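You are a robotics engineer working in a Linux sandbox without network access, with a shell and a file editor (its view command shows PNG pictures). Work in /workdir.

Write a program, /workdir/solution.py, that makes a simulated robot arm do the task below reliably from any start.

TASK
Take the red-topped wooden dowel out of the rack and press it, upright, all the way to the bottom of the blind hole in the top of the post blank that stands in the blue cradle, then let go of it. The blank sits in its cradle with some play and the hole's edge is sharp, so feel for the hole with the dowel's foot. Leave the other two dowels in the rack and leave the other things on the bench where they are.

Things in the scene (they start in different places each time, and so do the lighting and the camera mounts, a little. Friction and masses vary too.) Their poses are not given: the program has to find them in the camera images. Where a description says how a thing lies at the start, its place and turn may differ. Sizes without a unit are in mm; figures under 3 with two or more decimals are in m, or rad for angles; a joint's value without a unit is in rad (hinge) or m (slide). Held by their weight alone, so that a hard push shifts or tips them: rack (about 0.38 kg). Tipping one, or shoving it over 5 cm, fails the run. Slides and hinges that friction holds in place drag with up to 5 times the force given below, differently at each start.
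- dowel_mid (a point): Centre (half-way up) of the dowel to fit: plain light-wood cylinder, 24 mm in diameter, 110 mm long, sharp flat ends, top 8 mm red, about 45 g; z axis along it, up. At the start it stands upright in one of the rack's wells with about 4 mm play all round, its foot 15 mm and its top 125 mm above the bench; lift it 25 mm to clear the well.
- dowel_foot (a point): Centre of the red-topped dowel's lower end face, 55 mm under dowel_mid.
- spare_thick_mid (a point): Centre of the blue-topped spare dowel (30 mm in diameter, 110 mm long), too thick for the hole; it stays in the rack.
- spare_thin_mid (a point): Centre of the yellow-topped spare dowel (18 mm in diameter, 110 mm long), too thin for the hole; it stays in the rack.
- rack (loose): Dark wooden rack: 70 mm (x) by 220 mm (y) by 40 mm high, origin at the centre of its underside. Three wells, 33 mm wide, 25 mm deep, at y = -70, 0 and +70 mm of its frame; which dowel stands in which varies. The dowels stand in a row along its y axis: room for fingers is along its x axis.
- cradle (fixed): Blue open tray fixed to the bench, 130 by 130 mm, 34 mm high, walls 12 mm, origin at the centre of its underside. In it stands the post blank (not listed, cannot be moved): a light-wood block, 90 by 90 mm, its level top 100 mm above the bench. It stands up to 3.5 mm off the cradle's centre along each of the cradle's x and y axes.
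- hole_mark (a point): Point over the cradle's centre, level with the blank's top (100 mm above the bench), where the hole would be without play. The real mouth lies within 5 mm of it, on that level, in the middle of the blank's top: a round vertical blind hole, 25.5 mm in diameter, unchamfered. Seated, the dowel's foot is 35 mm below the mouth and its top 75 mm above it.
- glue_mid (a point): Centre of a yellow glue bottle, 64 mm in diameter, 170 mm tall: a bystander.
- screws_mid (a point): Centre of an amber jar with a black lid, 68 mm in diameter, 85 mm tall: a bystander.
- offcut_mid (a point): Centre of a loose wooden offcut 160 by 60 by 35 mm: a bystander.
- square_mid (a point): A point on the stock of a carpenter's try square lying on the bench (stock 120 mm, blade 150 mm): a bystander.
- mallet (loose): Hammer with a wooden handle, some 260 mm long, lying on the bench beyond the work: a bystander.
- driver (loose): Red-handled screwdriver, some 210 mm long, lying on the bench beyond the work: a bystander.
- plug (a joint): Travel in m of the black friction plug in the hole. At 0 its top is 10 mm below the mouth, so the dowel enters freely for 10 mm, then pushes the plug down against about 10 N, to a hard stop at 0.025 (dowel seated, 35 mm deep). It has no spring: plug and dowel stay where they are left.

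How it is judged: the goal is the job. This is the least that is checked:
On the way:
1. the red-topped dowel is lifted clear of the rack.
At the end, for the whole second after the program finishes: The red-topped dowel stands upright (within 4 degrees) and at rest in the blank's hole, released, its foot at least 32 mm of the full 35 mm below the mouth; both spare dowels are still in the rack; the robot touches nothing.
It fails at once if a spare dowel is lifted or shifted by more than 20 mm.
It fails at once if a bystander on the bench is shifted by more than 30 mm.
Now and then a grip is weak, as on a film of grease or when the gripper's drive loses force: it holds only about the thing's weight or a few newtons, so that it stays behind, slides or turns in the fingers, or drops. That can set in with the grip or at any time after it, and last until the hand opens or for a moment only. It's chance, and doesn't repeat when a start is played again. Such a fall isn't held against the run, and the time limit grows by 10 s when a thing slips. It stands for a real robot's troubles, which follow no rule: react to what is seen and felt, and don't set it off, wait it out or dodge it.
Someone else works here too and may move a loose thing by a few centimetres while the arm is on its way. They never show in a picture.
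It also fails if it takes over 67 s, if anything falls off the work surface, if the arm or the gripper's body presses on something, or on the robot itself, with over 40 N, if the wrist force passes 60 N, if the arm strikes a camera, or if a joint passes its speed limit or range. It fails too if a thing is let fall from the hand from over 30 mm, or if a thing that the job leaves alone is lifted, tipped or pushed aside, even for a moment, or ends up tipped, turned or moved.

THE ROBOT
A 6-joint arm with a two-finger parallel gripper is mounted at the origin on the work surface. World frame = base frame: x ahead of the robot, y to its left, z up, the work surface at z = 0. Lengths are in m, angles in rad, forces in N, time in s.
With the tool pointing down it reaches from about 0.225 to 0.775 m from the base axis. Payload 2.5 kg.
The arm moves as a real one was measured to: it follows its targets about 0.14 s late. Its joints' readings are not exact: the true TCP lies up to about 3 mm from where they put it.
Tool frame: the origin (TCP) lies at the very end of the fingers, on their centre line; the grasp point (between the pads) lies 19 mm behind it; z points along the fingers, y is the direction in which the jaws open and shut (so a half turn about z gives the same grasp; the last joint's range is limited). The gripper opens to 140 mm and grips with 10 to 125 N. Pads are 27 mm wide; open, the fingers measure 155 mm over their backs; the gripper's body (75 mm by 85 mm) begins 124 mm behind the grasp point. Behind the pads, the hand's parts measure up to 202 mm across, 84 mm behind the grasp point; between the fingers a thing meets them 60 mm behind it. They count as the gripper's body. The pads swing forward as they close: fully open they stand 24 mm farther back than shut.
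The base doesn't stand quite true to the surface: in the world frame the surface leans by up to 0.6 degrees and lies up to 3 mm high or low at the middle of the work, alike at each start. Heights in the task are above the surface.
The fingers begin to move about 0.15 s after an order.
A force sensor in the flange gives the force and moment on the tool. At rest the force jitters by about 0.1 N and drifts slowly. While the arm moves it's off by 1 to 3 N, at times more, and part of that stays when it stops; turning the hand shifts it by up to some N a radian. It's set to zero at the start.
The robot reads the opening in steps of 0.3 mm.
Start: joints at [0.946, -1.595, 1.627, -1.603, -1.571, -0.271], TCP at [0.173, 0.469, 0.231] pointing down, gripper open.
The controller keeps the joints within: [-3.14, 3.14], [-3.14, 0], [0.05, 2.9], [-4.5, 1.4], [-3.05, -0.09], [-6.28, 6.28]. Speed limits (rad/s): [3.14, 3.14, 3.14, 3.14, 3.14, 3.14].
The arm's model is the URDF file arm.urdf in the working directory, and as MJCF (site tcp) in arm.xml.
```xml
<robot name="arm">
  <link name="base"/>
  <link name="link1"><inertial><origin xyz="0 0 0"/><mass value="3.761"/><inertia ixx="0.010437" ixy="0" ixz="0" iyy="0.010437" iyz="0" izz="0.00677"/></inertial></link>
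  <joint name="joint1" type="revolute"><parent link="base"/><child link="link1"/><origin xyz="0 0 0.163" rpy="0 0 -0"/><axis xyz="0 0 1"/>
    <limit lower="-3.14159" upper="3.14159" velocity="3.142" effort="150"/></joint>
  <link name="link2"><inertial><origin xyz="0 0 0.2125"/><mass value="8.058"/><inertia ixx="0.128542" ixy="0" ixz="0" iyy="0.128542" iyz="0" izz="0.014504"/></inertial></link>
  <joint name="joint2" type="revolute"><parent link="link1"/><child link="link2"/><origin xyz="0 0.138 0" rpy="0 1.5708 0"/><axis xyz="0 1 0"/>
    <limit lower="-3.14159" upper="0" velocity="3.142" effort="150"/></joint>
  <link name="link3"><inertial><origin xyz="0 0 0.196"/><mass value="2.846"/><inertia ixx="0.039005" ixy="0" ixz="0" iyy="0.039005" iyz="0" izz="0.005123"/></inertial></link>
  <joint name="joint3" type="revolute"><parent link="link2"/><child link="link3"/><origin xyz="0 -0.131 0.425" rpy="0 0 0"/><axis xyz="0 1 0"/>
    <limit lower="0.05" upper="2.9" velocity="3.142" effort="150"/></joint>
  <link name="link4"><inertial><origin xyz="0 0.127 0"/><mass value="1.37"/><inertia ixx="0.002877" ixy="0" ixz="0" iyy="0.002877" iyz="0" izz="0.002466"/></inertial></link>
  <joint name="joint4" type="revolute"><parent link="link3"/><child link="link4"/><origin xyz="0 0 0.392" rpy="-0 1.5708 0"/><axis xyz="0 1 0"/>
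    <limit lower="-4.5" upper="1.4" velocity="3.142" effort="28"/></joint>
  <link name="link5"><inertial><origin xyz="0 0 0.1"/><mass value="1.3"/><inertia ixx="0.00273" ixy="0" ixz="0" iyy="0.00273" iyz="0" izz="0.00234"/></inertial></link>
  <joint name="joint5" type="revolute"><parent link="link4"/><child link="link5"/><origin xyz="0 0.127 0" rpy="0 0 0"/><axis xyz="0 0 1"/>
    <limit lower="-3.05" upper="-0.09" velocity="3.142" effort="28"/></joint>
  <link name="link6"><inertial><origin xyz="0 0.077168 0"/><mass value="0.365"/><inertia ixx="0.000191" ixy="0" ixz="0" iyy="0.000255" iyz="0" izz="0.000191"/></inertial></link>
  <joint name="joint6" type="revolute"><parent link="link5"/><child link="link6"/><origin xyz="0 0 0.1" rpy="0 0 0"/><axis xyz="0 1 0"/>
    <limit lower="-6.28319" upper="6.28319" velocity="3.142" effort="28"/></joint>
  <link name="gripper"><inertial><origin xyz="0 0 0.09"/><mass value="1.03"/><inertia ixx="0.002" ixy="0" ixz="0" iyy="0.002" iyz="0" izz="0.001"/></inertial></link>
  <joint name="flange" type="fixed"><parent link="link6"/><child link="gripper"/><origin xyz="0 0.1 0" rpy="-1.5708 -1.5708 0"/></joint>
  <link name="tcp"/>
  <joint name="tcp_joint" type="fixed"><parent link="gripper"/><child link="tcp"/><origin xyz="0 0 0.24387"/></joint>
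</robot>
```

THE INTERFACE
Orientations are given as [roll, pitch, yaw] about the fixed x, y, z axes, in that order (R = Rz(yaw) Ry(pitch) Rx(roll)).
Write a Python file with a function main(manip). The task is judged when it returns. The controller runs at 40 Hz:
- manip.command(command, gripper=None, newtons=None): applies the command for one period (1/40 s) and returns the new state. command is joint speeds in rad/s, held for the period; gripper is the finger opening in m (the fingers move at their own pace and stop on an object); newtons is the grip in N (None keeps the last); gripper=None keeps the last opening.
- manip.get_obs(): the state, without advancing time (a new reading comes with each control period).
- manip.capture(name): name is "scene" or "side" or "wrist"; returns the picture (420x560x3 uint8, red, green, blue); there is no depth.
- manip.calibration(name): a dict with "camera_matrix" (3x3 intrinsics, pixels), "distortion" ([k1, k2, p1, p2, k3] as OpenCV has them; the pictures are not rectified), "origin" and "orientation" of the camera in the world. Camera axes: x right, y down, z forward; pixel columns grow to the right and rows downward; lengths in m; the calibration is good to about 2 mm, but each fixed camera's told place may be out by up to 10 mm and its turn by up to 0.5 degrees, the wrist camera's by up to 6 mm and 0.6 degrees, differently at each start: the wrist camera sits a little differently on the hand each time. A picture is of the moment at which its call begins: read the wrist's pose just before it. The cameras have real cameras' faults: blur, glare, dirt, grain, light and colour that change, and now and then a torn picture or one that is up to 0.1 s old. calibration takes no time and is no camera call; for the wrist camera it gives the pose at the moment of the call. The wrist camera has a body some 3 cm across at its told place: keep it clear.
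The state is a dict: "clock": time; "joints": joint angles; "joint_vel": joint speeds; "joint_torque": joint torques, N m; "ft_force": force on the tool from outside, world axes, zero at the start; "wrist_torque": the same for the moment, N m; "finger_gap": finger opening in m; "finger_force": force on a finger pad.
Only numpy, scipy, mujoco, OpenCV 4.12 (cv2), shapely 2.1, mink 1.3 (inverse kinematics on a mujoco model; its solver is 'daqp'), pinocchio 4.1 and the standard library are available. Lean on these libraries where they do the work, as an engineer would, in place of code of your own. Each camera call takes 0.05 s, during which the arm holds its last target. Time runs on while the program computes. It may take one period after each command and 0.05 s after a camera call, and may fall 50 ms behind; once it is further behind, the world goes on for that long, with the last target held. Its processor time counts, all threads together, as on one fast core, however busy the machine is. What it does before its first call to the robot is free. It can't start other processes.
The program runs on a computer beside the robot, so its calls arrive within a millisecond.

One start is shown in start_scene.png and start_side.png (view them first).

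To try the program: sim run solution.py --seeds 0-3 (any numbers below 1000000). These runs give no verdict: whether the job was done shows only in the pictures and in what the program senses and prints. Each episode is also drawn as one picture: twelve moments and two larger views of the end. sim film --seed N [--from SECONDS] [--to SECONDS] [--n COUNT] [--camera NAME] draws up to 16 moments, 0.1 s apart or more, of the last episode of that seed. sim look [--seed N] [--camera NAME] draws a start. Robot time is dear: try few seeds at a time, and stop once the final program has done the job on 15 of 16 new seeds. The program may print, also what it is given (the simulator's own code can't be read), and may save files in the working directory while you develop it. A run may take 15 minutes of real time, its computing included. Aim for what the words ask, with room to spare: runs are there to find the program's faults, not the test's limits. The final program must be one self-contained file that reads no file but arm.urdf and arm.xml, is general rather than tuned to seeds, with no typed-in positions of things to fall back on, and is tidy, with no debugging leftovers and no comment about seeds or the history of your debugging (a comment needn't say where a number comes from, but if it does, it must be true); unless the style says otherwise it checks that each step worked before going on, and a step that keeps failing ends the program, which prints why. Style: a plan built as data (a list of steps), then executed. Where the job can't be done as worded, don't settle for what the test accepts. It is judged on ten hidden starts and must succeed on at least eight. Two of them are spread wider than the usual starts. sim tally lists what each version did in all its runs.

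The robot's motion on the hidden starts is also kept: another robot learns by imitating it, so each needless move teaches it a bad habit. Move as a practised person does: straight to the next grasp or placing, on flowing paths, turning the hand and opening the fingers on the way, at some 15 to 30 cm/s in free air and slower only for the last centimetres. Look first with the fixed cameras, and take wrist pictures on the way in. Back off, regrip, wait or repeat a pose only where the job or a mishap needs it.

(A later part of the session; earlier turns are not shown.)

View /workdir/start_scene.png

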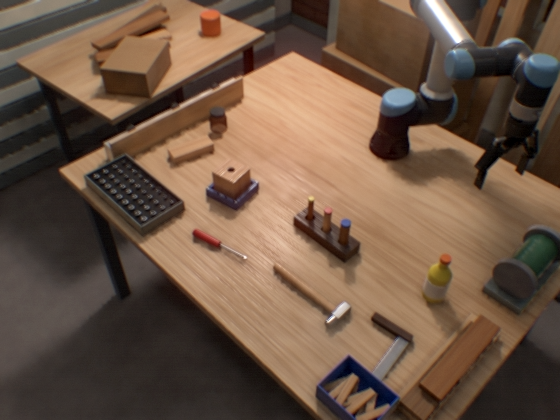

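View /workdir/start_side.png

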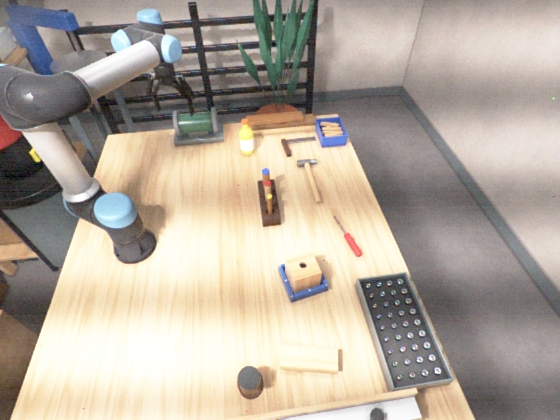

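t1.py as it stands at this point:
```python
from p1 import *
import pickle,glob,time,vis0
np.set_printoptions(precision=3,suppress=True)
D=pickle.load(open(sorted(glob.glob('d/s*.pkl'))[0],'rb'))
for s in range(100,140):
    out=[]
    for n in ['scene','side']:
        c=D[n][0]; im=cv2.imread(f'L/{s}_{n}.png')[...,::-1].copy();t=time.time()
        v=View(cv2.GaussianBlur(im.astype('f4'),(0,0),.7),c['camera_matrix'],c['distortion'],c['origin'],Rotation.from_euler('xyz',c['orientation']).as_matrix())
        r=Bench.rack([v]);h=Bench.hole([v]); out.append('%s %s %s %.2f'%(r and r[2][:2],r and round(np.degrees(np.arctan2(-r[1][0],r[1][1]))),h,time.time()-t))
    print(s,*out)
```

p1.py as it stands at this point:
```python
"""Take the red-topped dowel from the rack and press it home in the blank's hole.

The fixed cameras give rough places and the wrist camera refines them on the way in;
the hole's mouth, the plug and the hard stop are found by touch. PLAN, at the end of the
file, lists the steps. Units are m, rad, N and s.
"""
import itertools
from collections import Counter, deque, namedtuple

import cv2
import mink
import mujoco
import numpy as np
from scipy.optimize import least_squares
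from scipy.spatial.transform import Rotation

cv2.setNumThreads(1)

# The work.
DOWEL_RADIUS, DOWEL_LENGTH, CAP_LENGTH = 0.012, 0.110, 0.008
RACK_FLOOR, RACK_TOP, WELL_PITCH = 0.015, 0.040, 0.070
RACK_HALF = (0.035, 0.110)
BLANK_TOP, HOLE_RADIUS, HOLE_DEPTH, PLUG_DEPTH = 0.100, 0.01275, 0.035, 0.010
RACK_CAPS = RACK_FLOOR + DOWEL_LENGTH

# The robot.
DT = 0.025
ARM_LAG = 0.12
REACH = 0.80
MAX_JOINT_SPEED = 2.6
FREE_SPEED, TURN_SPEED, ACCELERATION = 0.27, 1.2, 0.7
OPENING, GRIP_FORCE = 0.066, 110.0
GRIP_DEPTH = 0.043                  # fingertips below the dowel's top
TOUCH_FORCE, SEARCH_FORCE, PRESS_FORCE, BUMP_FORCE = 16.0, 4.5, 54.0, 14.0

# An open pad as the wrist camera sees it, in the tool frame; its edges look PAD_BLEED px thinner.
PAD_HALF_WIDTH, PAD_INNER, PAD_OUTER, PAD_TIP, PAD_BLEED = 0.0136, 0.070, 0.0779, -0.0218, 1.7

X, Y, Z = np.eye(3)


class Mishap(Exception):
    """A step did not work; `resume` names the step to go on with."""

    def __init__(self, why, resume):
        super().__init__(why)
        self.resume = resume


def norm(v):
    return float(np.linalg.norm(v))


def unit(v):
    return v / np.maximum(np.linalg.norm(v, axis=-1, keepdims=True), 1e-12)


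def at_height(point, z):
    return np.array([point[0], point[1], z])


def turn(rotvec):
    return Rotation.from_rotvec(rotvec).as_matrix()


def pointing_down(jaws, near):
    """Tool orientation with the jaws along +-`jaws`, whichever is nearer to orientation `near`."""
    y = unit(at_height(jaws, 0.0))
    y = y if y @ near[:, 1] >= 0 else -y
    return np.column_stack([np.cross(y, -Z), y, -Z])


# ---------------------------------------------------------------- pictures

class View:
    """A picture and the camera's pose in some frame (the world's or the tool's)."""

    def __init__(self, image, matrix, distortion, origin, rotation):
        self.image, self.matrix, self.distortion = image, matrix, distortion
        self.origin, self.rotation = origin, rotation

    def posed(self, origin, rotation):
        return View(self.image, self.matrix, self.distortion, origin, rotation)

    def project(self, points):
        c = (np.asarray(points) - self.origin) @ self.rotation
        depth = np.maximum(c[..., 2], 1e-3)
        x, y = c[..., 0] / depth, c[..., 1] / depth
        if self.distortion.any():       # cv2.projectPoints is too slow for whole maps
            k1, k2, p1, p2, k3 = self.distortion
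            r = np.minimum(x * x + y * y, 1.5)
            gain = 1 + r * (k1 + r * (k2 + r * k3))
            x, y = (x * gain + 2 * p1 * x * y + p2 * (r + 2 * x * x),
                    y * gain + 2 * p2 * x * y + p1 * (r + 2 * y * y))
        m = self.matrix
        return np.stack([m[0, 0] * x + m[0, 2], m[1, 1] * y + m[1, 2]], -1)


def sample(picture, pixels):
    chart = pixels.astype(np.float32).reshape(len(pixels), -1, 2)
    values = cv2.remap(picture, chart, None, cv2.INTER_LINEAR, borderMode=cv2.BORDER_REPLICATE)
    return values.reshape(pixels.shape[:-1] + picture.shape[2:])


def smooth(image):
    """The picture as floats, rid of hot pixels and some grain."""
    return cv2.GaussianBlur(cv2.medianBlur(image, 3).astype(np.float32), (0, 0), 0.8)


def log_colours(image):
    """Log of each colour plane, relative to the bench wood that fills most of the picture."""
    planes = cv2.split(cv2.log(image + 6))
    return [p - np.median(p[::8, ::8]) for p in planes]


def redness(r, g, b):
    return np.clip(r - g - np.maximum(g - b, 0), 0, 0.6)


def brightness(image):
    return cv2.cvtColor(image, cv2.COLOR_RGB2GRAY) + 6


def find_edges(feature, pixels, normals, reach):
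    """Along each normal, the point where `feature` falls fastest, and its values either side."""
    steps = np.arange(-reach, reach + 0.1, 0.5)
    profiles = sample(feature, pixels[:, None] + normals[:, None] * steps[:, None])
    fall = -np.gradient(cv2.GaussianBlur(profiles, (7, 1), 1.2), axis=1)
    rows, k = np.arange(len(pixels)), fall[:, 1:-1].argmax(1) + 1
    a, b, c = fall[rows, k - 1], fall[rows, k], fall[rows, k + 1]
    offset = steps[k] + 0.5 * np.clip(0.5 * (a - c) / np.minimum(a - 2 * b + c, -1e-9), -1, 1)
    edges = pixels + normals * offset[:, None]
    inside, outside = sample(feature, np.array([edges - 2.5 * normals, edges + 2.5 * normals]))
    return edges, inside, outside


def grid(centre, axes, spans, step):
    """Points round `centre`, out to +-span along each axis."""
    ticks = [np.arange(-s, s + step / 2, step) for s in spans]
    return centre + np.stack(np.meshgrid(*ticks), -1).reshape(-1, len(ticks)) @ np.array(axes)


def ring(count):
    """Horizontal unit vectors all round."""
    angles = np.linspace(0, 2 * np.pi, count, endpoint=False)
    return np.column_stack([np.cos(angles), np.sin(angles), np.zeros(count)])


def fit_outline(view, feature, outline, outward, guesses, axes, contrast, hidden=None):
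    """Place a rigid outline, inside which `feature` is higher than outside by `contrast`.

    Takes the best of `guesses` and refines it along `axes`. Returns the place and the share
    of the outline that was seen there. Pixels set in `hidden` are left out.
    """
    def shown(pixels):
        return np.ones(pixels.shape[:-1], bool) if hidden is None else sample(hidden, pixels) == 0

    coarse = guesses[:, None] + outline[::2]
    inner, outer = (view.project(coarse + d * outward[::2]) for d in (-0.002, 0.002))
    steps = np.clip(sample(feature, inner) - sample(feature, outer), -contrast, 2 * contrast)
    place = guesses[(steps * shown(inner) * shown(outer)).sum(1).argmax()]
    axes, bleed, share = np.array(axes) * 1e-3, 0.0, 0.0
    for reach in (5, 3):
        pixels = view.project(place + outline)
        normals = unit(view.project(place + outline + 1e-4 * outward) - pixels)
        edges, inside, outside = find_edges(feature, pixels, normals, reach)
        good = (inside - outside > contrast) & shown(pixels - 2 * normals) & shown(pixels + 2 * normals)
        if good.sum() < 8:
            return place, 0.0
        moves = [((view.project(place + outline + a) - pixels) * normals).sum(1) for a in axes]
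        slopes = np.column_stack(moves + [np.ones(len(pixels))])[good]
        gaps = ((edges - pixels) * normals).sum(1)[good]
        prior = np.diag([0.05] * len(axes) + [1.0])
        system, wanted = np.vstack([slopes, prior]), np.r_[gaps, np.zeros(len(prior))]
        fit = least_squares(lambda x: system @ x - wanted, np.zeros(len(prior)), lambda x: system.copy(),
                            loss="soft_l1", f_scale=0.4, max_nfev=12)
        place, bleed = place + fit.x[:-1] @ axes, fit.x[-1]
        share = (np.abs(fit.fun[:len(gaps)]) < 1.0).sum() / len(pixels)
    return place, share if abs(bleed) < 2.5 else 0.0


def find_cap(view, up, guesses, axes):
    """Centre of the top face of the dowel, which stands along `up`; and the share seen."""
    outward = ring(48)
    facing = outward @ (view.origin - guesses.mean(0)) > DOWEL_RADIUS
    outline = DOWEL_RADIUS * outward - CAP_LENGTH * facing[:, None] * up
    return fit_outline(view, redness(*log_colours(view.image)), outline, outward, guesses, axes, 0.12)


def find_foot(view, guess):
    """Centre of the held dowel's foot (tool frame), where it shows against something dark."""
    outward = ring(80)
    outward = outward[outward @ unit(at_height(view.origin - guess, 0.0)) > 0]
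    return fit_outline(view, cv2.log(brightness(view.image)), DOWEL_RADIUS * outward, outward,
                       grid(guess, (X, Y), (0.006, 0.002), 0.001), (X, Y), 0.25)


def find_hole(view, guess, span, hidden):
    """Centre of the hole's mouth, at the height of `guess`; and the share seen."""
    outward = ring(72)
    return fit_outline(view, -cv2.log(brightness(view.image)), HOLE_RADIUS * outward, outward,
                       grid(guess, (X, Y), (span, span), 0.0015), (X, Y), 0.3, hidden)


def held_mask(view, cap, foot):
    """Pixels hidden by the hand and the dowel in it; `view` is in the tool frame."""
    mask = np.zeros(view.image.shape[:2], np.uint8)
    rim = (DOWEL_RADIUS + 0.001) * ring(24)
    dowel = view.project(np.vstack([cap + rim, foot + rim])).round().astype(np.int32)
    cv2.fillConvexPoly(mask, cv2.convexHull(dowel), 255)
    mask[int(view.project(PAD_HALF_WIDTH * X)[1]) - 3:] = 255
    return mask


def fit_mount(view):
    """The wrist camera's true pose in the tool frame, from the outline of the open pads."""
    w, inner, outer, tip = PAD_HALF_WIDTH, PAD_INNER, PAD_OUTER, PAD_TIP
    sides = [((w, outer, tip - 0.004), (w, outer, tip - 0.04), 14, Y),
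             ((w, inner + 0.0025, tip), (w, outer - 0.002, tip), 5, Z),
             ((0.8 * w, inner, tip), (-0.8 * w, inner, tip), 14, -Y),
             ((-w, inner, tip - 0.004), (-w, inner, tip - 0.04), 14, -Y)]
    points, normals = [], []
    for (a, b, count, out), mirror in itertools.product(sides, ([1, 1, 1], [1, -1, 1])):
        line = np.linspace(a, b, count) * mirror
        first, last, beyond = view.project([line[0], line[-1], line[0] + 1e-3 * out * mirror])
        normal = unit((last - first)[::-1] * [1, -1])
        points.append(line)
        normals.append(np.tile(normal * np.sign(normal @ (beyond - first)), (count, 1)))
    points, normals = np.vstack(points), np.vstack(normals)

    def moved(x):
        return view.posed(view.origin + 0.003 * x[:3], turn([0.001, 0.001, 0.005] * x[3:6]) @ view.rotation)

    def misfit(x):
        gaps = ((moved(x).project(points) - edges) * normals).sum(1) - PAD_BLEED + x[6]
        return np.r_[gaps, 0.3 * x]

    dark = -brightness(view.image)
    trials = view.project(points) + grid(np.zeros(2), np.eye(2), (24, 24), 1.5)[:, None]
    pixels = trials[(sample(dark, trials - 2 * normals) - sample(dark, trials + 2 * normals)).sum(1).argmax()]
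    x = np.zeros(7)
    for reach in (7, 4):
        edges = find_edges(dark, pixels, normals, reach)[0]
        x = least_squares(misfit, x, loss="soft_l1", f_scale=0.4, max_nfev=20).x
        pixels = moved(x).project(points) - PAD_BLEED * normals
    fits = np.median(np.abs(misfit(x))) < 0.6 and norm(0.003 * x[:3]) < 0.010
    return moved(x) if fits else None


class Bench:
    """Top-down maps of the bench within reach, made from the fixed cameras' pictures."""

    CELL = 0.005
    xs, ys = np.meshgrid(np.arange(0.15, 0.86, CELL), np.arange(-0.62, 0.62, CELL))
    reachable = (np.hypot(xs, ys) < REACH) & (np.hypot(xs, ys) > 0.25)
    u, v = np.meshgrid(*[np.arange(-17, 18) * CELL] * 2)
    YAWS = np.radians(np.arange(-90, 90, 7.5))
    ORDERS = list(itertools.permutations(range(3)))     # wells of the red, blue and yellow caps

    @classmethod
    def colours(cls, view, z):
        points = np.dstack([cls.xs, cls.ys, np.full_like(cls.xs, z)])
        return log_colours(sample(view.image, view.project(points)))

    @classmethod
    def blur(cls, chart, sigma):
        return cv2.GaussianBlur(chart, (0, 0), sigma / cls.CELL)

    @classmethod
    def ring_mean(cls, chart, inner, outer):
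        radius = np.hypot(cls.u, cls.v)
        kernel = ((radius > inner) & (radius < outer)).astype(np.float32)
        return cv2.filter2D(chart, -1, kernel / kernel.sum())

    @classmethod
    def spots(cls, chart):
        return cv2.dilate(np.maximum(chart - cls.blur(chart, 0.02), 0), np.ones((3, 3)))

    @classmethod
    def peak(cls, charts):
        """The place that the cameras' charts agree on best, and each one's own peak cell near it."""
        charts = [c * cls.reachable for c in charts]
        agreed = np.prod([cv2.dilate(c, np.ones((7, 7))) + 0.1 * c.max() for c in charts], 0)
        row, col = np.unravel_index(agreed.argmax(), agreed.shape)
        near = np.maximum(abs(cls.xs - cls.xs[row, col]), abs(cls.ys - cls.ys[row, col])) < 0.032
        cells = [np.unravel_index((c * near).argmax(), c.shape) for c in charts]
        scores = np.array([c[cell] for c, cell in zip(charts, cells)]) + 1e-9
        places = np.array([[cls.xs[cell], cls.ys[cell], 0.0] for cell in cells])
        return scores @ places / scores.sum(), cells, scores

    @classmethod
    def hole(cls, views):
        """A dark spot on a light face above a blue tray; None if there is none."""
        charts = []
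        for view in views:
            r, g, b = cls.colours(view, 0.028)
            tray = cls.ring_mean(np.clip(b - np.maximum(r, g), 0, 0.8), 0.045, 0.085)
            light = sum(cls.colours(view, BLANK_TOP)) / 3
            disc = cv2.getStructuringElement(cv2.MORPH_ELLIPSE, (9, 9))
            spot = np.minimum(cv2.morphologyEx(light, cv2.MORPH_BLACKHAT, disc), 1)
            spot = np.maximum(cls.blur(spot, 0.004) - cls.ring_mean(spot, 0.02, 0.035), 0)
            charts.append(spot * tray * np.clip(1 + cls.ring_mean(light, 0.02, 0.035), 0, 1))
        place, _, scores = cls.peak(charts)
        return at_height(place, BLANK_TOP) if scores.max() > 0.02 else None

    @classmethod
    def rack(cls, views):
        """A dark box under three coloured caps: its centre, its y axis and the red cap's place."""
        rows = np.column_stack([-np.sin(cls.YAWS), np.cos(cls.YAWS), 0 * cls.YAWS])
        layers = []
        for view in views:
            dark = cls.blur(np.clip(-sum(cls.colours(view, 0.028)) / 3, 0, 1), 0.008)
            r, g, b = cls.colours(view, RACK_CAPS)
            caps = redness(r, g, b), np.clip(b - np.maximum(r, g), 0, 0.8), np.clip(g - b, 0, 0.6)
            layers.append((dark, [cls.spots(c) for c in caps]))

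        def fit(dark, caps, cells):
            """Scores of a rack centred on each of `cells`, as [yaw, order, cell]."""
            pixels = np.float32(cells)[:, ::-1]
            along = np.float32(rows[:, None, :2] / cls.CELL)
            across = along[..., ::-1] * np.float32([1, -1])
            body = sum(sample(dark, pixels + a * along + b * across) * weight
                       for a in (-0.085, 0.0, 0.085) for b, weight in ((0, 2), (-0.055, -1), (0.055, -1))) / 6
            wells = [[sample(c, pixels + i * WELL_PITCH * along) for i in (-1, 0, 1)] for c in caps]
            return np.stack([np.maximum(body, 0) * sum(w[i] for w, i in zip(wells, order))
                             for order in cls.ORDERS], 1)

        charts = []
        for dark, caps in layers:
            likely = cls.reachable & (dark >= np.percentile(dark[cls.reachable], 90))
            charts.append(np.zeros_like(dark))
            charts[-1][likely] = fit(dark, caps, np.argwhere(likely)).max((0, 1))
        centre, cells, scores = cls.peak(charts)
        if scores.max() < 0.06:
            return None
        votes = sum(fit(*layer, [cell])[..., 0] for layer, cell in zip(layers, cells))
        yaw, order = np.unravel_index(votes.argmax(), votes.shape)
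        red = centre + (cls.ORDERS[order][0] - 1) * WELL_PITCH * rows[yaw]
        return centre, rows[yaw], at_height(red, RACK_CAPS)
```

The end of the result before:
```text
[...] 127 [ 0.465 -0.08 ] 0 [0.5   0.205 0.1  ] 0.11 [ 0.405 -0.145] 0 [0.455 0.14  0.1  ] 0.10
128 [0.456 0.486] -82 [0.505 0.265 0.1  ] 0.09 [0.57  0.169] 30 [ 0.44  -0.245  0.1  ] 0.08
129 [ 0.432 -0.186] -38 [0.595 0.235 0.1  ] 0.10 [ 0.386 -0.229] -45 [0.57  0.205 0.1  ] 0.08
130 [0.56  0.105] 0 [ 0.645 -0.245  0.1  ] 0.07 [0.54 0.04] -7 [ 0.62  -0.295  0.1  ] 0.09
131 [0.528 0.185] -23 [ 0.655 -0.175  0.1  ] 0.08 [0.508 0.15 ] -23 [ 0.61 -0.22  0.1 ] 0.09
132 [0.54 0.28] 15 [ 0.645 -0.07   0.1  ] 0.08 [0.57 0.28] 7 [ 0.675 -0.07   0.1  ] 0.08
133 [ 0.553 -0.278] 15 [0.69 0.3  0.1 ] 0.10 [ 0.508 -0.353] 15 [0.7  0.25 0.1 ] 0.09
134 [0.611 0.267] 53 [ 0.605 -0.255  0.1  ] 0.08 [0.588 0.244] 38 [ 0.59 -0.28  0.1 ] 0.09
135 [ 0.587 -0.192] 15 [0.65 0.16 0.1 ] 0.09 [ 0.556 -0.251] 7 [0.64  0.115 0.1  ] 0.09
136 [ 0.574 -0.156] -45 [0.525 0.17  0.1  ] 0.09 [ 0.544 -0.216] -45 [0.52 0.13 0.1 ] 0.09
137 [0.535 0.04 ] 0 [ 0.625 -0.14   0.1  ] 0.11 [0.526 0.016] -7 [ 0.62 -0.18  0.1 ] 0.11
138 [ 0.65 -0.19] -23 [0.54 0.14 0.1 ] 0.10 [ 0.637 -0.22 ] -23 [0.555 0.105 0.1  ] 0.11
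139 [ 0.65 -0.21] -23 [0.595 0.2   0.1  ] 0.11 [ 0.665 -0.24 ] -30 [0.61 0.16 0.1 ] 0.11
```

```bash
cd /workdir; python - <<'E'
s=open('p1.py').read()
a=s.index("            body = sum(sample(dark"); b=s.index("            wells = [[sample")
s=s[:a]+'''            inside, outside = (np.mean([sample(dark, pixels + a * along + b * across) for a, b in probes], 0)
                               for probes in (cls.ON_RACK, cls.OFF_RACK))
'''+s[b:]
s=s.replace("np.maximum(body, 0) * sum","np.maximum(inside - outside, 0) * sum").replace("0, 1), 0.008)","0, 1), 0.006)")
s=s.replace("    ORDERS =","""    ON_RACK = list(itertools.product((-0.098, 0.0, 0.098), (-0.022, 0.022)))
    OFF_RACK = list(itertools.product((-0.08, 0.08), (-0.052, 0.052))) + [(-0.128, 0.0), (0.128, 0.0)]
    ORDERS =""").replace("RACK_HALF = (0.035, 0.110)\n","")
open('p1.py','w').write(s)
E
python t1.py | cut -c1-130
```

```text
100 [ 0.618 -0.15 ] 23 [0.5  0.18 0.1 ] 0.13 [ 0.558 -0.215] 23 [0.465 0.15  0.1  ] 0.13
101 [0.685 0.11 ] -7 [ 0.65  -0.195  0.1  ] 0.12 [0.635 0.055] -15 [ 0.605 -0.245  0.1  ] 0.12
102 [ 0.628 -0.101] 38 [0.485 0.295 0.1  ] 0.11 [ 0.623 -0.151] 38 [0.515 0.275 0.1  ] 0.11
103 [ 0.669 -0.009] 7 [ 0.51  -0.105  0.1  ] 0.13 [ 0.649 -0.059] 7 [ 0.495 -0.15   0.1  ] 0.13
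104 [ 0.626 -0.081] 7 [0.595 0.125 0.1  ] 0.12 [ 0.621 -0.136] 7 [0.605 0.1   0.1  ] 0.12
105 [0.543 0.065] 23 [0.49  0.365 0.1  ] 0.11 [ 0.528 -0.005] 23 [0.48  0.315 0.1  ] 0.12
106 [ 0.635 -0.19 ] -7 [0.465 0.205 0.1  ] 0.11 [ 0.62 -0.22] -7 [0.44  0.195 0.1  ] 0.11
107 [ 0.498 -0.178] 15 [0.635 0.205 0.1  ] 0.11 [ 0.488 -0.218] 15 [0.66  0.155 0.1  ] 0.11
108 [ 0.623 -0.223] 15 [0.5  0.22 0.1 ] 0.09 [ 0.593 -0.298] 15 [0.485 0.175 0.1  ] 0.11
109 [0.45  0.325] 30 [ 0.475 -0.125  0.1  ] 0.11 [0.455 0.275] 23 [ 0.475 -0.185  0.1  ] 0.11
110 [0.636 0.409] 7 [ 0.58 -0.19  0.1 ] 0.11 [0.611 0.384] 7 [ 0.565 -0.215  0.1  ] 0.12
111 [ 0.525 -0.125] 23 [0.575 0.125 0.1  ] 0.12 [ 0.5 -0.2] 30 [0.565 0.08  0.1  ] 0.11
112 [ 0.438 -0.16 ] -23 [0.495 0.28  0.1  ] 0.12 [ 0.442 -0.203] -15 [0.49  0.255 0.1  ] 0.12
113 [0.461 0.299] 7 [ 0.595 -0.09   0.1  ] 0.12 [0.406 0.229] 7 [ 0.555 -0.155  0.1  ] 0.12
114 [0.49  0.049] -30 [ 0.475 -0.14   0.1  ] 0.11 [0.495 0.004] -30 [ 0.465 -0.185  0.1  ] 0.12
115 [0.49 0.14] -15 [ 0.635 -0.1    0.1  ] 0.12 [0.44 0.09] -15 [ 0.59 -0.14  0.1 ] 0.12
116 [0.56  0.119] -30 [ 0.61  -0.035  0.1  ] 0.11 [0.547 0.094] -38 [ 0.61  -0.065  0.1  ] 0.12
117 [ 0.462 -0.123] -15 [0.63 0.16 0.1 ] 0.12 [ 0.442 -0.183] -15 [0.635 0.105 0.1  ] 0.12
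118 [0.576 0.449] 7 [ 0.6  -0.29  0.1 ] 0.12 [0.571 0.389] 7 [ 0.6  -0.35  0.1 ] 0.12
119 [ 0.598 -0.185] -23 [0.565 0.365 0.1  ] 0.11 [ 0.617 -0.283] -15 [0.575 0.285 0.1  ] 0.12
120 [ 0.665 -0.115] 15 [0.54 0.12 0.1 ] 0.11 [ 0.67 -0.15] 15 [0.555 0.115 0.1  ] 0.12
121 [ 0.52 -0.04] -23 [0.5   0.175 0.1  ] 0.12 [ 0.485 -0.09 ] -23 [0.46  0.125 0.1  ] 0.12
122 [ 0.51 -0.12] -7 [0.67  0.175 0.1  ] 0.12 [ 0.49 -0.19] 0 [0.655 0.12  0.1  ] 0.13
123 [0.554 0.239] -7 [ 0.62 -0.1   0.1 ] 0.13 [0.558 0.228] -15 [ 0.595 -0.12   0.1  ] 0.14
124 [0.63  0.315] 7 [ 0.575 -0.01   0.1  ] 0.12 [0.615 0.245] 7 [ 0.55 -0.07  0.1 ] 0.12
125 [ 0.65 -0.09] 38 [0.66  0.315 0.1  ] 0.11 [ 0.615 -0.17 ] 38 [0.66  0.285 0.1  ] 0.12
126 [ 0.575 -0.215] 0 [0.5  0.09 0.1 ] 0.12 [ 0.575 -0.27 ] 0 [0.51  0.045 0.1  ] 0.12
127 [ 0.465 -0.085] 0 [0.5   0.205 0.1  ] 0.12 [ 0.419 -0.156] -7 [0.455 0.14  0.1  ] 0.13
128 [0.485 0.49 ] -82 [0.505 0.265 0.1  ] 0.12 [0.565 0.169] 30 [ 0.44  -0.245  0.1  ] 0.13
129 [ 0.437 -0.191] -38 [0.595 0.235 0.1  ] 0.12 [ 0.387 -0.236] -38 [0.57  0.205 0.1  ] 0.13
130 [0.56  0.105] 0 [ 0.645 -0.245  0.1  ] 0.13 [ 0.53  -0.382] -68 [ 0.62  -0.295  0.1  ] 0.13
131 [0.533 0.185] -23 [ 0.655 -0.175  0.1  ] 0.12 [0.498 0.145] -23 [ 0.61 -0.22  0.1 ] 0.13
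132 [0.54  0.275] 15 [ 0.645 -0.07   0.1  ] 0.12 [0.57 0.27] 15 [ 0.675 -0.07   0.1  ] 0.13
133 [ 0.553 -0.278] 15 [0.69 0.3  0.1 ] 0.13 [ 0.508 -0.353] 15 [0.7  0.25 0.1 ] 0.13
134 [0.611 0.267] 53 [ 0.605 -0.255  0.1  ] 0.12 [0.594 0.251] 45 [ 0.59 -0.28  0.1 ] 0.13
135 [ 0.601 -0.196] 7 [0.65 0.16 0.1 ] 0.13 [ 0.551 -0.251] 7 [0.64  0.115 0.1  ] 0.12
136 [ 0.574 -0.146] -45 [0.525 0.17  0.1  ] 0.12 [ 0.544 -0.221] -45 [0.52 0.13 0.1 ] 0.13
137 [0.526 0.051] -7 [ 0.625 -0.14   0.1  ] 0.12 [0.526 0.011] -7 [ 0.62 -0.18  0.1 ] 0.12
138 [ 0.645 -0.19 ] -23 [0.54 0.14 0.1 ] 0.12 [ 0.633 -0.259] -38 [0.555 0.105 0.1  ] 0.13
139 [ 0.645 -0.2  ] -30 [0.595 0.2   0.1  ] 0.12 [ 0.67  -0.245] -30 [0.61 0.16 0.1 ] 0.13
```

```bash
cd /workdir; cat > p2.py <<'E'


# ---------------------------------------------------------------- motion

class Route:
    """A path through `points` with rounded corners, run at a smooth pace while the hand turns.

    `leads` gives each corner's rounding, before and after it. The last `landing[0]` m are run
    at no more than `landing[1]` m/s. While it runs, `aim` moves its end and `gate` keeps it
    that far short of its end.
    """

    def __init__(self, points, leads, start_turn, end_turn, landing=(0.0, 0.0), end_speed=0.0,
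                 turning=(0.0, 0.8), top_speed=FREE_SPEED):
        t = np.linspace(0, 1, 40)[:, None]
        knots = [points[0]]
        for corner, following, (before, after) in zip(points[1:], points[2:], leads):
            back, on = knots[-1] - corner, following - corner
            share = 1.0 if following is points[-1] else 0.5
            a = corner + unit(back) * min(before, norm(back))
            b = corner + unit(on) * min(after, share * norm(on))
            knots.extend((1 - t) ** 2 * a + 2 * t * (1 - t) * corner + t ** 2 * b)
        knots = np.array(knots + [points[-1]])
        lengths = np.r_[0, np.cumsum(np.linalg.norm(np.diff(knots, axis=0), axis=1) + 1e-7)]
        self.length = lengths[-1]
        self.marks = np.linspace(0, self.length, int(self.length / 0.002) + 5)
        self.path = np.column_stack([np.interp(self.marks, lengths, k) for k in knots.T])

        self.start_turn, self.turning = start_turn, turning
        self.spin = Rotation.from_matrix(end_turn @ start_turn.T).as_rotvec()
        spacing = self.marks[1]
        bend = np.linalg.norm(np.gradient(np.gradient(self.path, spacing, axis=0), spacing, axis=0), axis=1)
        spin_rate = norm(self.spin) * np.gradient(self.turned(self.marks), spacing)
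        limits = np.minimum(np.sqrt(1.3 * ACCELERATION / (bend + 1e-6)), TURN_SPEED / (spin_rate + 1e-6))
        limits = np.clip(limits, 0.002, top_speed)
        if landing[0]:
            last = self.marks > self.length - landing[0]
            limits[last] = np.minimum(limits[last], landing[1])
        limits[-1] = end_speed
        for i in range(len(limits) - 2, -1, -1):
            limits[i] = min(limits[i], np.sqrt(limits[i + 1] ** 2 + 2 * ACCELERATION * spacing))
        self.limits = limits
        self.run = self.speed = self.gate = 0.0
        self.wanted, self.shift, self.drift = np.zeros((3, 3))

    def turned(self, run):
        t = np.clip((run / self.length - self.turning[0]) / (self.turning[1] - self.turning[0]), 0, 1)
        return t * t * (3 - 2 * t)

    def aim(self, end):
        self.wanted = end - self.path[-1]

    @property
    def left(self):
        return self.length - self.run

    @property
    def off_aim(self):
        return norm(self.wanted - self.shift)

    @property
    def done(self):
        return self.left <= 0

    def tick(self):
        limit = max(np.interp(self.run + self.speed * DT, self.marks, self.limits), 0.01)
        if self.gate:
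            limit = min(limit, np.sqrt(2 * ACCELERATION * max(self.left - self.gate - self.speed * DT, 0)))
        self.speed = np.clip(limit, self.speed - 2.5 * ACCELERATION * DT, self.speed + ACCELERATION * DT)
        self.run = min(self.run + self.speed * DT, self.length)
        pull = 196 * (self.wanted - self.shift) - 28 * self.drift      # critically damped
        self.drift = self.drift + pull * min(1, 1.5 * ACCELERATION / (norm(pull) + 1e-9)) * DT
        self.shift = self.shift + self.drift * DT
        place = np.array([np.interp(self.run, self.marks, k) for k in self.path.T])
        return place + self.shift, turn(self.turned(self.run) * self.spin) @ self.start_turn


class Arm:
    """Cartesian control of the tool, its cameras and its sense of touch."""

    def __init__(self, manip):
        model = mujoco.MjModel.from_xml_path("arm.xml")
        self.target, self.probe = mink.Configuration(model), mink.Configuration(model)
        self.task = mink.FrameTask("tcp", "site", position_cost=1.0, orientation_cost=0.3)
        self.limits = [mink.ConfigurationLimit(model)]
        self.manip, self.state = manip, manip.get_obs()
        self.target.update(self.state["joints"])
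        self.goal, self.goal_turn = self.pose()
        self.settled_z = self.goal[2]       # the height that the lagging arm is being held to now
        self.hand = (None, None)
        self.mount = None
        self.forces, self.bias = deque([np.zeros(3)], 6), np.zeros(3)

    @property
    def clock(self):
        return self.state["clock"]

    @property
    def force(self):
        return self.state["ft_force"] - self.bias

    def tare(self):
        self.bias = np.mean(self.forces, 0)

    def pose(self, joints=None):
        self.probe.update(self.state["joints"] if joints is None else joints)
        pose = self.probe.get_transform_frame_to_world("tcp", "site").as_matrix()
        return pose[:3, 3], pose[:3, :3]

    def speed(self):
        ahead = self.pose(self.state["joints"] + 0.01 * self.state["joint_vel"])[0]
        return norm(ahead - self.pose()[0]) / 0.01

    def solve(self, configuration, place, rotation, rounds):
        self.task.set_target(mink.SE3.from_rotation_and_translation(mink.SO3.from_matrix(rotation), place))
        for _ in range(rounds):
            velocity = mink.solve_ik(configuration, [self.task], DT, "daqp", 1e-6, limits=self.limits)
            configuration.integrate_inplace(velocity, DT)

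    def send(self, place, rotation=None):
        """Order the tool to a pose for one period."""
        self.goal = place
        self.goal_turn = self.goal_turn if rotation is None else rotation
        before, then = self.target.q, self.clock
        self.solve(self.target, self.goal, self.goal_turn, 2)
        speeds = (self.target.q - before) / DT
        speeds *= min(1.0, MAX_JOINT_SPEED / (np.abs(speeds).max() + 1e-9))
        self.target.update(before + speeds * DT)
        self.state = self.manip.command(speeds, *self.hand)
        self.forces.append(self.state["ft_force"])
        self.settled_z += (place[2] - self.settled_z) * (1 - np.exp((then - self.clock) / (ARM_LAG + DT / 2)))

    def wait(self, seconds, until=lambda: False):
        end = self.clock + seconds
        while self.clock < end and not until():
            self.send(self.goal)

    def look(self, name):
        told = self.manip.calibration(name)
        image = self.manip.capture(name)
        image = smooth(image) if name == "wrist" else cv2.GaussianBlur(np.float32(image), (0, 0), 0.7)
        return View(image, told["camera_matrix"], told["distortion"], told["origin"],
                    Rotation.from_euler("xyz", told["orientation"]).as_matrix())

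    def look_from_wrist(self):
        """The wrist picture, posed in the world's frame and in the tool's."""
        place, rotation = self.pose(self.manip.get_obs()["joints"])
        view = self.look("wrist")
        origin, facing = self.mount or (rotation.T @ (view.origin - place), rotation.T @ view.rotation)
        return view.posed(place + rotation @ origin, rotation @ facing), view.posed(origin, facing)

    def follow(self, route, watch=None, interval=None, check=None):
        """Run a route. `watch` gets a wrist picture every `interval()` s, `check` runs every period."""
        looked = self.clock
        self.tare()
        while not route.done:
            if watch and self.clock - looked > interval() and route.left > 4 * DT * route.speed:
                # A picture holds the target for two periods: lead by one and catch up by one.
                route.tick()
                self.send(*route.tick())
                looked = self.clock
                watch(*self.look_from_wrist())
                route.tick()
            self.send(*route.tick())
            if norm(self.force) > BUMP_FORCE:
                self.send(self.pose()[0] + 0.002 * unit(self.force))
                raise Mishap("the hand bumped into something", "back off")
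            if check:
                check()

    def move(self, place, rotation=None, speed=FREE_SPEED):
        rotation = self.goal_turn if rotation is None else rotation
        self.follow(Route([self.goal, place], [], self.goal_turn, rotation, turning=(0, 1), top_speed=speed))

    def stiffness(self):
        """A high estimate of the arm's vertical stiffness, which falls with its reach."""
        return 13e3 * (0.62 / max(norm(self.goal[:2]), 0.3)) ** 1.5

    def lean(self, force, speed, sideways=np.zeros(3), caution=1.0):
        """Go down for one period, slowly enough to stop at `force` in spite of the arm's lag."""
        stiffness = self.stiffness()
        coming = self.force[2] + caution * stiffness * (self.settled_z - self.goal[2])
        step = np.clip(0.5 * caution * (force - coming) / stiffness, -0.002, speed * DT)
        self.send(self.goal + sideways - step * Z)

    def give(self):
        """A step that yields to a sideways force."""
        push = at_height(self.force, 0.0)
        return unit(push) * min(max(norm(push) - 1.0, 0) * 1.5e-5, 1.5e-4)


# ---------------------------------------------------------------- the job

Sighting = namedtuple("Sighting", "camera place error")


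class Job:
    """What is known about the work, and the steps of the plan."""

    def __init__(self, manip):
        self.arm = Arm(manip)
        self.hole = self.cap = self.jaws = None     # in the world
        self.held_cap = self.held_foot = None       # in the tool frame, as gripped
        self.slide = 0.0                            # of the dowel out of the fingers since then
        self.unseen = 0                             # wrist pictures in a row without the held dowel
        self.sightings = []                         # of the hole
        self.in_hole = False
        self.plug_top = None                        # the foot's height on meeting the plug

    def say(self, text):
        print(f"{self.arm.clock:5.1f} s  {text}")

    # What the hand holds.

    def foot(self):
        place, rotation = self.arm.pose()
        return place + rotation @ (self.held_foot + self.slide * Z)

    def over(self, spot):
        """Where the tool must be for the dowel's foot to be at `spot`."""
        return spot - self.arm.goal_turn @ (self.held_foot + self.slide * Z)

    def grip_is_weak(self):
        return self.arm.state["finger_force"] < 0.6 * GRIP_FORCE

    def check_held(self):
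        if self.arm.state["finger_gap"] < 0.015 or self.unseen >= 3:
            raise Mishap("the dowel has left the fingers", "back off")

    def measure_slide(self, view):
        """Update how far the dowel has slid in the fingers; False if its cap isn't seen."""
        guesses = grid(self.held_cap + 0.010 * Z, (Z, Y), (0.036, 0.001), 0.001)
        cap, share = find_cap(view, -Z, guesses, (Y, Z))
        self.unseen = 0 if share > 0.35 else self.unseen + 1
        if not self.unseen:
            slide = cap[2] - self.held_cap[2]
            self.slide = slide if abs(slide) > 0.0015 else 0.0
        return not self.unseen

    # Where the hole is.

    def sight_hole(self, world, tool):
        hidden = held_mask(tool, self.held_cap + self.slide * Z, self.held_foot + self.slide * Z)
        place, share = find_hole(world, self.hole, 0.009 if len(self.sightings) > 1 else 0.027, hidden)
        if share > 0.36:
            error = norm([0.0003, 0.015 * norm((self.foot() - place)[:2]), 0.004 * self.arm.speed(),
                          0.005 * max(0.55 - share, 0)])
            self.sightings.append(Sighting(world.origin, place, error))
            self.hole = self.hole_at(self.hole[2])

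    def hole_at(self, height):
        """The hole's place by all sightings, given its height; stale pictures count for little."""
        if not self.sightings:
            return at_height(self.hole, height)
        cameras, places, errors = map(np.array, zip(*self.sightings))
        rays = places - cameras
        places = places + rays * ((height - places[:, 2]) / rays[:, 2])[:, None]
        apart = np.linalg.norm(places[:, None] - places, axis=2)
        place = places[(np.log1p((apart / errors) ** 2).sum(1)).argmin()]
        for _ in range(4):
            weights = 1 / (errors ** 2 + 0.5 * ((places - place) ** 2).sum(1))
            place = weights @ places / weights.sum()
        return place

    # The steps.

    def survey(self):
        arm = self.arm
        if arm.mount is None:
            view = fit_mount(arm.look_from_wrist()[1]) or fit_mount(arm.look_from_wrist()[1])
            arm.mount = view and (view.origin, view.rotation)
        views = [arm.look("scene"), arm.look("side")]
        hole, rack = Bench.hole(views), Bench.rack(views)
        if hole is None or rack is None:
            raise Mishap("the rack or the blank can't be made out", "survey")
        self.hole = hole
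        self.rack, row, self.cap = rack
        self.jaws = np.cross(row, Z)

    def reach(self):
        """Fly to the standing dowel and down round it, following its cap with the wrist camera."""
        arm, seen = self.arm, []
        arm.hand = (OPENING, GRIP_FORCE)
        grasp = self.cap - GRIP_DEPTH * Z
        level = max(self.cap[2] + 0.085, 0.21)
        route = Route([arm.goal, at_height(grasp, level), grasp], [(0.13, 0.065)], arm.goal_turn,
                      pointing_down(self.jaws, arm.goal_turn), landing=(GRIP_DEPTH + 0.03, 0.13),
                      turning=(0.0, 0.75))
        gate = route.gate = GRIP_DEPTH + 0.010
        deadline = arm.clock + route.length / FREE_SPEED + 4.0

        def watch(world, _):
            span = 0.012 if route.left < gate - 0.005 else 0.08
            cap, share = find_cap(world, Z, grid(self.cap, (X, Y), (span, span), 0.003), (X, Y))
            if share > 0.7:
                seen.append((arm.clock, cap))
                self.cap = cap
                route.aim(cap - GRIP_DEPTH * Z)

        def check():
            steady = len(seen) > 1 and norm(seen[-1][1] - seen[-2][1]) < 0.004 and arm.clock - seen[-1][0] < 0.35
            if route.left > gate - 0.005:
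                route.gate = 0.0 if steady and route.off_aim < 0.004 else gate
                if arm.clock > deadline:
                    raise Mishap("the wrist camera doesn't find the dowel's cap", "back off")

        arm.follow(route, watch, lambda: 0.19 if 0.035 < route.left < 0.19 else np.inf, check)

    def grip(self):
        arm = self.arm
        arm.hand = (0.0, GRIP_FORCE)
        arm.wait(1.0, lambda: arm.state["finger_force"] > 5)
        arm.wait(0.1, lambda: not self.grip_is_weak())
        if not 0.017 < arm.state["finger_gap"] < 0.028:
            raise Mishap("the fingers didn't close on the dowel", "back off")
        place, rotation = arm.pose()
        expected = rotation.T @ (self.cap - place)
        cap, share = find_cap(arm.look_from_wrist()[1], -Z, grid(expected, (X, Y), (0.008, 0.005), 0.001), (X, Y))
        self.held_cap = cap if share > 0.35 else expected
        self.held_foot = self.held_cap + DOWEL_LENGTH * Z
        self.slide, self.unseen = 0.0, 0
        if self.grip_is_weak():
            raise Mishap("the grip feels weak", "regrip")
        return "press" if self.in_hole else None

    def carry(self):
        """Lift the dowel and bring it to just above the hole, sighting its foot and the hole on the way."""
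        arm, feet = self.arm, []
        start, hover = arm.goal, 0.006 * Z
        end = self.over(self.hole + hover)
        level = end[2] + 0.064
        route = Route([start, at_height(start, level), at_height(end, level), end],
                      [(min(0.075, level - start[2] - 0.035), 0.075), (0.07, 0.03)], arm.goal_turn,
                      arm.goal_turn, landing=(0.06, 0.07), end_speed=0.012)
        route.gate = gate = 0.006
        deadline = arm.clock + route.length / FREE_SPEED + 3.5

        def watch(world, tool):
            if self.measure_slide(tool) and self.slide:
                feet.clear()
            if route.run < 0.16 and self.foot()[2] > RACK_TOP + 0.002 and not self.slide:
                foot, share = find_foot(tool, self.held_foot)
                if share > 0.8:
                    feet.append(foot)
                    self.held_foot = np.median(feet, 0)
            if route.left < 0.16:
                self.sight_hole(world, tool)
            if route.run > route.length / 2 or self.slide:
                route.aim(self.over(self.hole + hover))

        def check():
            self.check_held()
            if (self.slide or self.grip_is_weak()) and norm((arm.goal - start)[:2]) < 0.004:
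                raise Mishap("the grip is giving way", "put back")
            route.gate = 0.0 if self.sightings and route.off_aim < 0.0005 else gate
            if arm.clock > deadline and not self.sightings:
                raise Mishap("the wrist camera doesn't find the hole", "look for hole")

        arm.follow(route, watch, lambda: 0.13 if route.left < 0.12 else 0.19 if route.run < 0.14 else 0.35, check)

    def look_for_hole(self):
        """Rise and step back so that the dowel hides none of the hole, then come in again."""
        arm = self.arm
        arm.move(self.over(self.hole + 0.06 * Z - 0.03 * arm.goal_turn[:, 0]))
        arm.wait(0.3)
        for _ in range(3):
            self.sight_hole(*arm.look_from_wrist())
        if not self.sightings:
            raise Mishap("the hole can't be seen", "look for hole")
        end = self.over(self.hole + 0.006 * Z)
        arm.follow(Route([arm.goal, end + 0.03 * Z, end], [(0.03, 0.02)], arm.goal_turn, arm.goal_turn))

    def depth(self):
        return self.hole[2] - self.foot()[2]

    def watch_slide(self, looked):
        """Look at the held dowel now and then; returns when that was last done."""
        self.check_held()
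        if self.arm.clock - looked < 0.35:
            return looked
        before = self.slide
        self.measure_slide(self.arm.look_from_wrist()[1])
        if self.slide < before - 0.001 or self.slide < -0.002:
            self.in_hole = self.in_hole or self.depth() > PLUG_DEPTH / 2
            raise Mishap("the dowel slides in the fingers", "regrip" if self.in_hole else "stand on blank")
        return self.arm.clock

    def enter(self):
        """Lower the foot into the hole as far as the plug; if it lands on the rim, feel for the hole."""
        arm = self.arm
        arm.tare()
        looked, deadline = arm.clock, arm.clock + 16.0
        while not (arm.force[2] > 3.0 and self.depth() > PLUG_DEPTH / 2):
            if arm.force[2] > 3.0 and self.depth() < PLUG_DEPTH / 2 and not self.in_hole:
                self.feel_for_hole()
            elif self.depth() > PLUG_DEPTH + 0.012 or arm.clock > deadline:
                raise Mishap("the foot meets no plug", "stand on blank")
            arm.lean(TOUCH_FORCE + 12.0 * (self.depth() > 0.003), 0.02, arm.give())
            looked = self.watch_slide(looked)
        self.in_hole = True
        self.plug_top = self.foot()[2]

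    def feel_for_hole(self):
        """Slide the lightly pressed foot along a widening spiral until it sinks in."""
        arm = self.arm
        self.say("landed on the rim, feeling for the hole")
        self.hole = self.hole_at(self.foot()[2])
        centre, angle, looked = self.over(self.hole), 0.0, arm.clock
        pitch, pace = 0.001 / (2 * np.pi), 0.007
        while self.depth() < 0.0012:
            radius = pitch * angle
            if radius > 0.0048:
                raise Mishap("the foot doesn't find the hole", "stand on blank")
            spot = centre + radius * (np.cos(angle) * X + np.sin(angle) * Y)
            step = at_height(spot - arm.goal, 0.0)
            if norm(arm.force[:2]) > 5.0:
                arm.lean(SEARCH_FORCE, 0.01, arm.give())
                angle += 0.05
            elif arm.force[2] < 0.35 * SEARCH_FORCE:
                arm.lean(1.5 * SEARCH_FORCE, 0.01, arm.give())
            else:
                arm.lean(SEARCH_FORCE, 0.01, unit(step) * min(norm(step), 1.2 * pace * DT))
                if norm(step) < 2 * pace * DT:
                    angle += pace * DT / max(radius, 0.0005)
            if arm.clock - looked > 0.7:
                looked = self.watch_slide(looked)
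        self.in_hole = True

    def press(self):
        """Push the plug down to its stop."""
        arm = self.arm
        if self.plug_top is None:
            self.plug_top = self.hole[2] - PLUG_DEPTH
        stroke = HOLE_DEPTH - PLUG_DEPTH
        looked, deadline = arm.clock, arm.clock + 20.0
        drags, heights = [], deque(maxlen=8)
        while True:
            travel = self.plug_top - self.foot()[2]
            sliding = 0.003 < travel < stroke - 0.005
            if sliding:
                drags.append(arm.force[2])
            limit = PRESS_FORCE
            if travel >= stroke - 0.005 and len(drags) > 5:
                limit = min(limit, np.median(drags) + 22.0)
            arm.lean(limit, 0.025, arm.give(), caution=0.3 if sliding else 1.0)
            heights.append(travel if arm.force[2] > limit - 5.0 else np.nan)
            if len(heights) == heights.maxlen and np.ptp(heights) < 0.00012:
                if travel > stroke - 0.002:
                    break
                if np.ptp(heights) < 0.00002 and arm.force[2] > PRESS_FORCE - 1.0:
                    raise Mishap("the dowel sticks short of the bottom", "regrip")
            if arm.clock > deadline or travel > stroke + 0.012:
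                raise Mishap("the dowel meets no stop", "regrip")
            looked = self.watch_slide(looked)
        self.watch_slide(-np.inf)
        self.say(f"seated: the plug went down {travel * 1e3:.1f} mm against {np.median(drags or [0]):.0f} N")

    def let_go(self):
        """Take the load off and open the fingers."""
        arm = self.arm
        arm.hand = (OPENING, GRIP_FORCE)
        start, unloaded = arm.goal, arm.pose()[0]
        for share in np.linspace(0, 1, 5)[1:]:
            arm.send(at_height(start, start[2] + share * (unloaded[2] - start[2])))
        arm.wait(0.8, lambda: arm.state["finger_gap"] > 0.036)
        if arm.state["finger_gap"] < 0.036:
            raise Mishap("the fingers don't open", "release")

    def release(self):
        arm = self.arm
        self.cap = self.foot() + DOWEL_LENGTH * Z
        self.let_go()
        arm.move(at_height(arm.goal, self.cap[2] + 0.035))
        arm.wait(0.15)

    def inspect(self):
        """Check that the dowel stayed where it was pressed to."""
        for _ in range(3):
            world, _ = self.arm.look_from_wrist()
            cap, share = find_cap(world, Z, grid(self.cap, (X, Y), (0.015, 0.015), 0.002), (X, Y))
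            if share > 0.6 and norm(cap - self.cap) < 0.004:
                return
        raise Mishap("the dowel isn't seen seated", "back off")

    # The steps after a mishap.

    def regrip(self):
        """Open, and take the standing dowel again at the proper height."""
        arm = self.arm
        self.cap = self.foot() + DOWEL_LENGTH * Z
        self.let_go()
        arm.move(self.cap - GRIP_DEPTH * Z)

    def set_down(self, spot):
        """Lower the foot on to `spot`, until it is felt there or the dowel gives way in the fingers."""
        arm = self.arm
        arm.move(self.over(spot + 0.004 * Z), speed=0.15)
        arm.wait(0.15)
        arm.tare()
        while arm.force[2] < 2.0 and self.foot()[2] > spot[2] - 0.005:
            arm.lean(TOUCH_FORCE, 0.02)
        self.slide -= max(spot[2] - self.foot()[2], 0.0) * (arm.force[2] < 2.0)

    def put_back(self):
        self.set_down(self.cap - DOWEL_LENGTH * Z)
        self.check_held()

    def stand_on_blank(self):
        """Stand the dowel on the flat of the blank, beside the hole."""
        arm = self.arm
        spot = self.hole + 0.029 * arm.goal_turn[:, 1]
        arm.move(self.over(at_height(self.foot(), spot[2] + 0.005)))
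        self.in_hole, self.plug_top = False, None
        self.set_down(spot)
        self.check_held()

    def back_off(self):
        raise RuntimeError("todo")


Step = namedtuple("Step", "name action then tries")

PLAN = [
    Step("survey", Job.survey, "reach", 4),
    Step("reach", Job.reach, "grip", 4),
    Step("grip", Job.grip, "carry", 4),
    Step("carry", Job.carry, "enter", 4),
    Step("enter", Job.enter, "press", 3),
    Step("press", Job.press, "release", 4),
    Step("release", Job.release, "inspect", 2),
    Step("inspect", Job.inspect, None, 2),
    # Only after a mishap:
    Step("regrip", Job.regrip, "grip", 2),
    Step("put back", Job.put_back, "regrip", 2),
    Step("stand on blank", Job.stand_on_blank, "regrip", 2),
    Step("look for hole", Job.look_for_hole, "enter", 2),
    Step("back off", Job.back_off, "reach", 2),
]


def main(manip):
    job, steps, failures = Job(manip), {step.name: step for step in PLAN}, Counter()
    name = PLAN[0].name
    while name:
        step = steps[name]
        job.say(name)
        try:
            name = step.action(job) or step.then
        except Mishap as mishap:
            failures[name] += 1
            job.say(f"{name}: {mishap}")
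            if failures[name] >= step.tries:
                job.say(f"giving up: '{name}' failed {step.tries} times")
                return
            name = mishap.resume
    job.say("done")
E
cat > dev.py <<'E'


# ---- development recorder
import pickle as _pk, time as _tm, traceback as _tb
_main=main
class _Rec:
    def __init__(s,m): s.m=m; s.log=[]; s.pics=[]; s.tag=''; s.job=None; s.notes=[]
    def get_obs(s): return s.m.get_obs()
    def calibration(s,n): return s.m.calibration(n)
    def capture(s,n):
        o=s.m.get_obs(); c=s.m.calibration(n); im=s.m.capture(n); s.pics.append((s.tag,n,o,c,im)); return im
    def command(s,c,g=None,n=None):
        o=s.m.command(c,g,n); a=s.job.arm; s.log.append((s.tag,o,c,a.goal.copy(),a.bias.copy(),s.job.slide)); return o
_say=Job.say
def _s(self,t):
    r=self.arm.manip; r.job=self; r.tag=t[:8]; _say(self,t)
    np.set_printoptions(precision=2,suppress=True)
    if t=='enter': print('   aim foot',self.held_foot*1e3,'cap',self.held_cap*1e3,'hole',self.hole*1e3,[(tuple(((s.place-self.hole)[:2]*1e3).round(1).tolist()),round(s.error*1e3,1)) for s in self.sightings]); r.aim=self.hole.copy()
    if t=='press' : print('   foot-aim (tool)',self.arm.goal_turn.T@(self.foot()-r.aim)*1e3)
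    if t=='release': print('   foot-aim (tool)',self.arm.goal_turn.T@(self.foot()-r.aim)*1e3, self.arm.force)
    if t=='reach': print('   ',self.cap*1e3,self.hole*1e3,self.arm.mount and self.arm.mount[0]*1e3)
    if t=='grip': print('   ',self.cap*1e3)
Job.say=_s
def main(manip):
    r=_Rec(manip)
    try: _main(r)
    except Exception: print(_tb.format_exc())
    finally:
        f='d/r%d.pkl'%(_tm.time()*100%1e8); print(f); _pk.dump((r.log,r.pics),open(f,'wb'))
E
cat > mk.sh <<'E'
cat p1.py p2.py > solution.py; cat solution.py dev.py > trial.py
E
sh mk.sh; sim run trial.py --seeds 2-4
```

```text
seed 2: ran (16.81 s, 0.18 s of it while the program computed)
  peaks (forces smoothed over 0.04 s; joint_speed as a share of its limit): {'wrist_N': 31.56, 'joint_speed': 0.28}
  printed:
      0.0 s  survey
      0.0 s  reach
        [ 630.96 -239.12  125.  ] [537.08 245.84 100.  ] [  88.98   16.51 -224.13]
      4.5 s  grip
        [ 625.08 -261.37  125.  ]
      4.9 s  carry
      8.6 s  enter
       aim foot [ 0.72  0.51 67.22] cap [ -0.31  -0.44 -42.78] hole [530.59 234.39 100.  ] [((-1.5, 1.9), 2.4), ((-0.9, 1.2), 1.7), ((-0.3, 0.7), 1.1), ((0.1, 0.5), 0.6), ((0.1, 0.1), 0.4), ((0.0, -0.2), 0.4), ((-0.1, -0.6), 0.5)]
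     11.5 s  press
       foot-aim (tool) [-0.   -0.02 12.07]
     14.3 s  seated: the plug went down 25.6 mm against 13 N
     14.3 s  release
       foot-aim (tool) [ 0.17  0.06 37.68] [-3.72 -0.56 31.46]
     15.5 s  inspect
     15.5 s  done
    d/r21861625.pkl
seed 3: ran (18.12 s, 0.2 s of it while the program computed)
  peaks (forces smoothed over 0.04 s; joint_speed as a share of its limit): {'wrist_N': 31.16, 'joint_speed': 0.24}
  printed:
      0.0 s  survey
      0.0 s  reach
        [430.61 171.93 125.  ] [ 515. -230.  100.] [  84.22   17.35 -220.33]
      2.9 s  grip
        [420.28 182.96 125.  ]
      3.2 s  carry
      3.5 s  carry: the grip is giving way
      3.5 s  put back
      5.2 s  regrip
      5.5 s  grip
        [420.32 182.94 125.01]
      5.9 s  carry
      9.2 s  enter
       aim foot [ 0.31  1.02 67.17] cap [ -0.05  -0.49 -42.83] hole [ 509.36 -227.18  100.  ] [((-0.0, -0.4), 0.7), ((0.1, 0.2), 0.4), ((-0.0, 0.1), 0.5), ((-0.4, -0.6), 0.8)]
     10.5 s  landed on the rim, feeling for the hole
     12.7 s  press
       foot-aim (tool) [1.59 0.54 7.96]
     15.6 s  seated: the plug went down 25.5 mm against 12 N
     15.6 s  release
       foot-aim (tool) [ 1.28  0.65 33.48] [-2.87  2.45 31.17]
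     16.8 s  inspect
     16.8 s  done
    d/r21862504.pkl
seed 4: ran (7.07 s, 0.19 s of it while the program computed)
  peaks (forces smoothed over 0.04 s; joint_speed as a share of its limit): {'wrist_N': 6.06, 'joint_speed': 0.27}
  printed:
      0.0 s  survey
      0.0 s  reach
        [424.93 197.4  125.  ] [ 587.41 -152.59  100.  ] [  83.04   17.37 -228.05]
      2.8 s  grip
        [428.88 203.9  125.  ]
      3.1 s  carry
      5.8 s  carry: the dowel has left the fingers
      5.8 s  back off
    Traceback (most recent call last):
      File "/workdir/trial.py", line 922, in main
        try: _main(r)
             ~~~~~^^^
      File "/workdir/trial.py", line 888, in main
        name = step.action(job) or step.then
               ~~~~~~~~~~~^^^^^
      File "/workdir/trial.py", line 858, in back_off
        raise RuntimeError("todo")
    RuntimeError: todo
    
    d/r21858466.pkl
seed 2 drawn, picture: /workdir/pics/film_7_2.png
seed 3 drawn, picture: /workdir/pics/film_7_3.png
seed 4 drawn, picture: /workdir/pics/film_7_4.png
3 run
```

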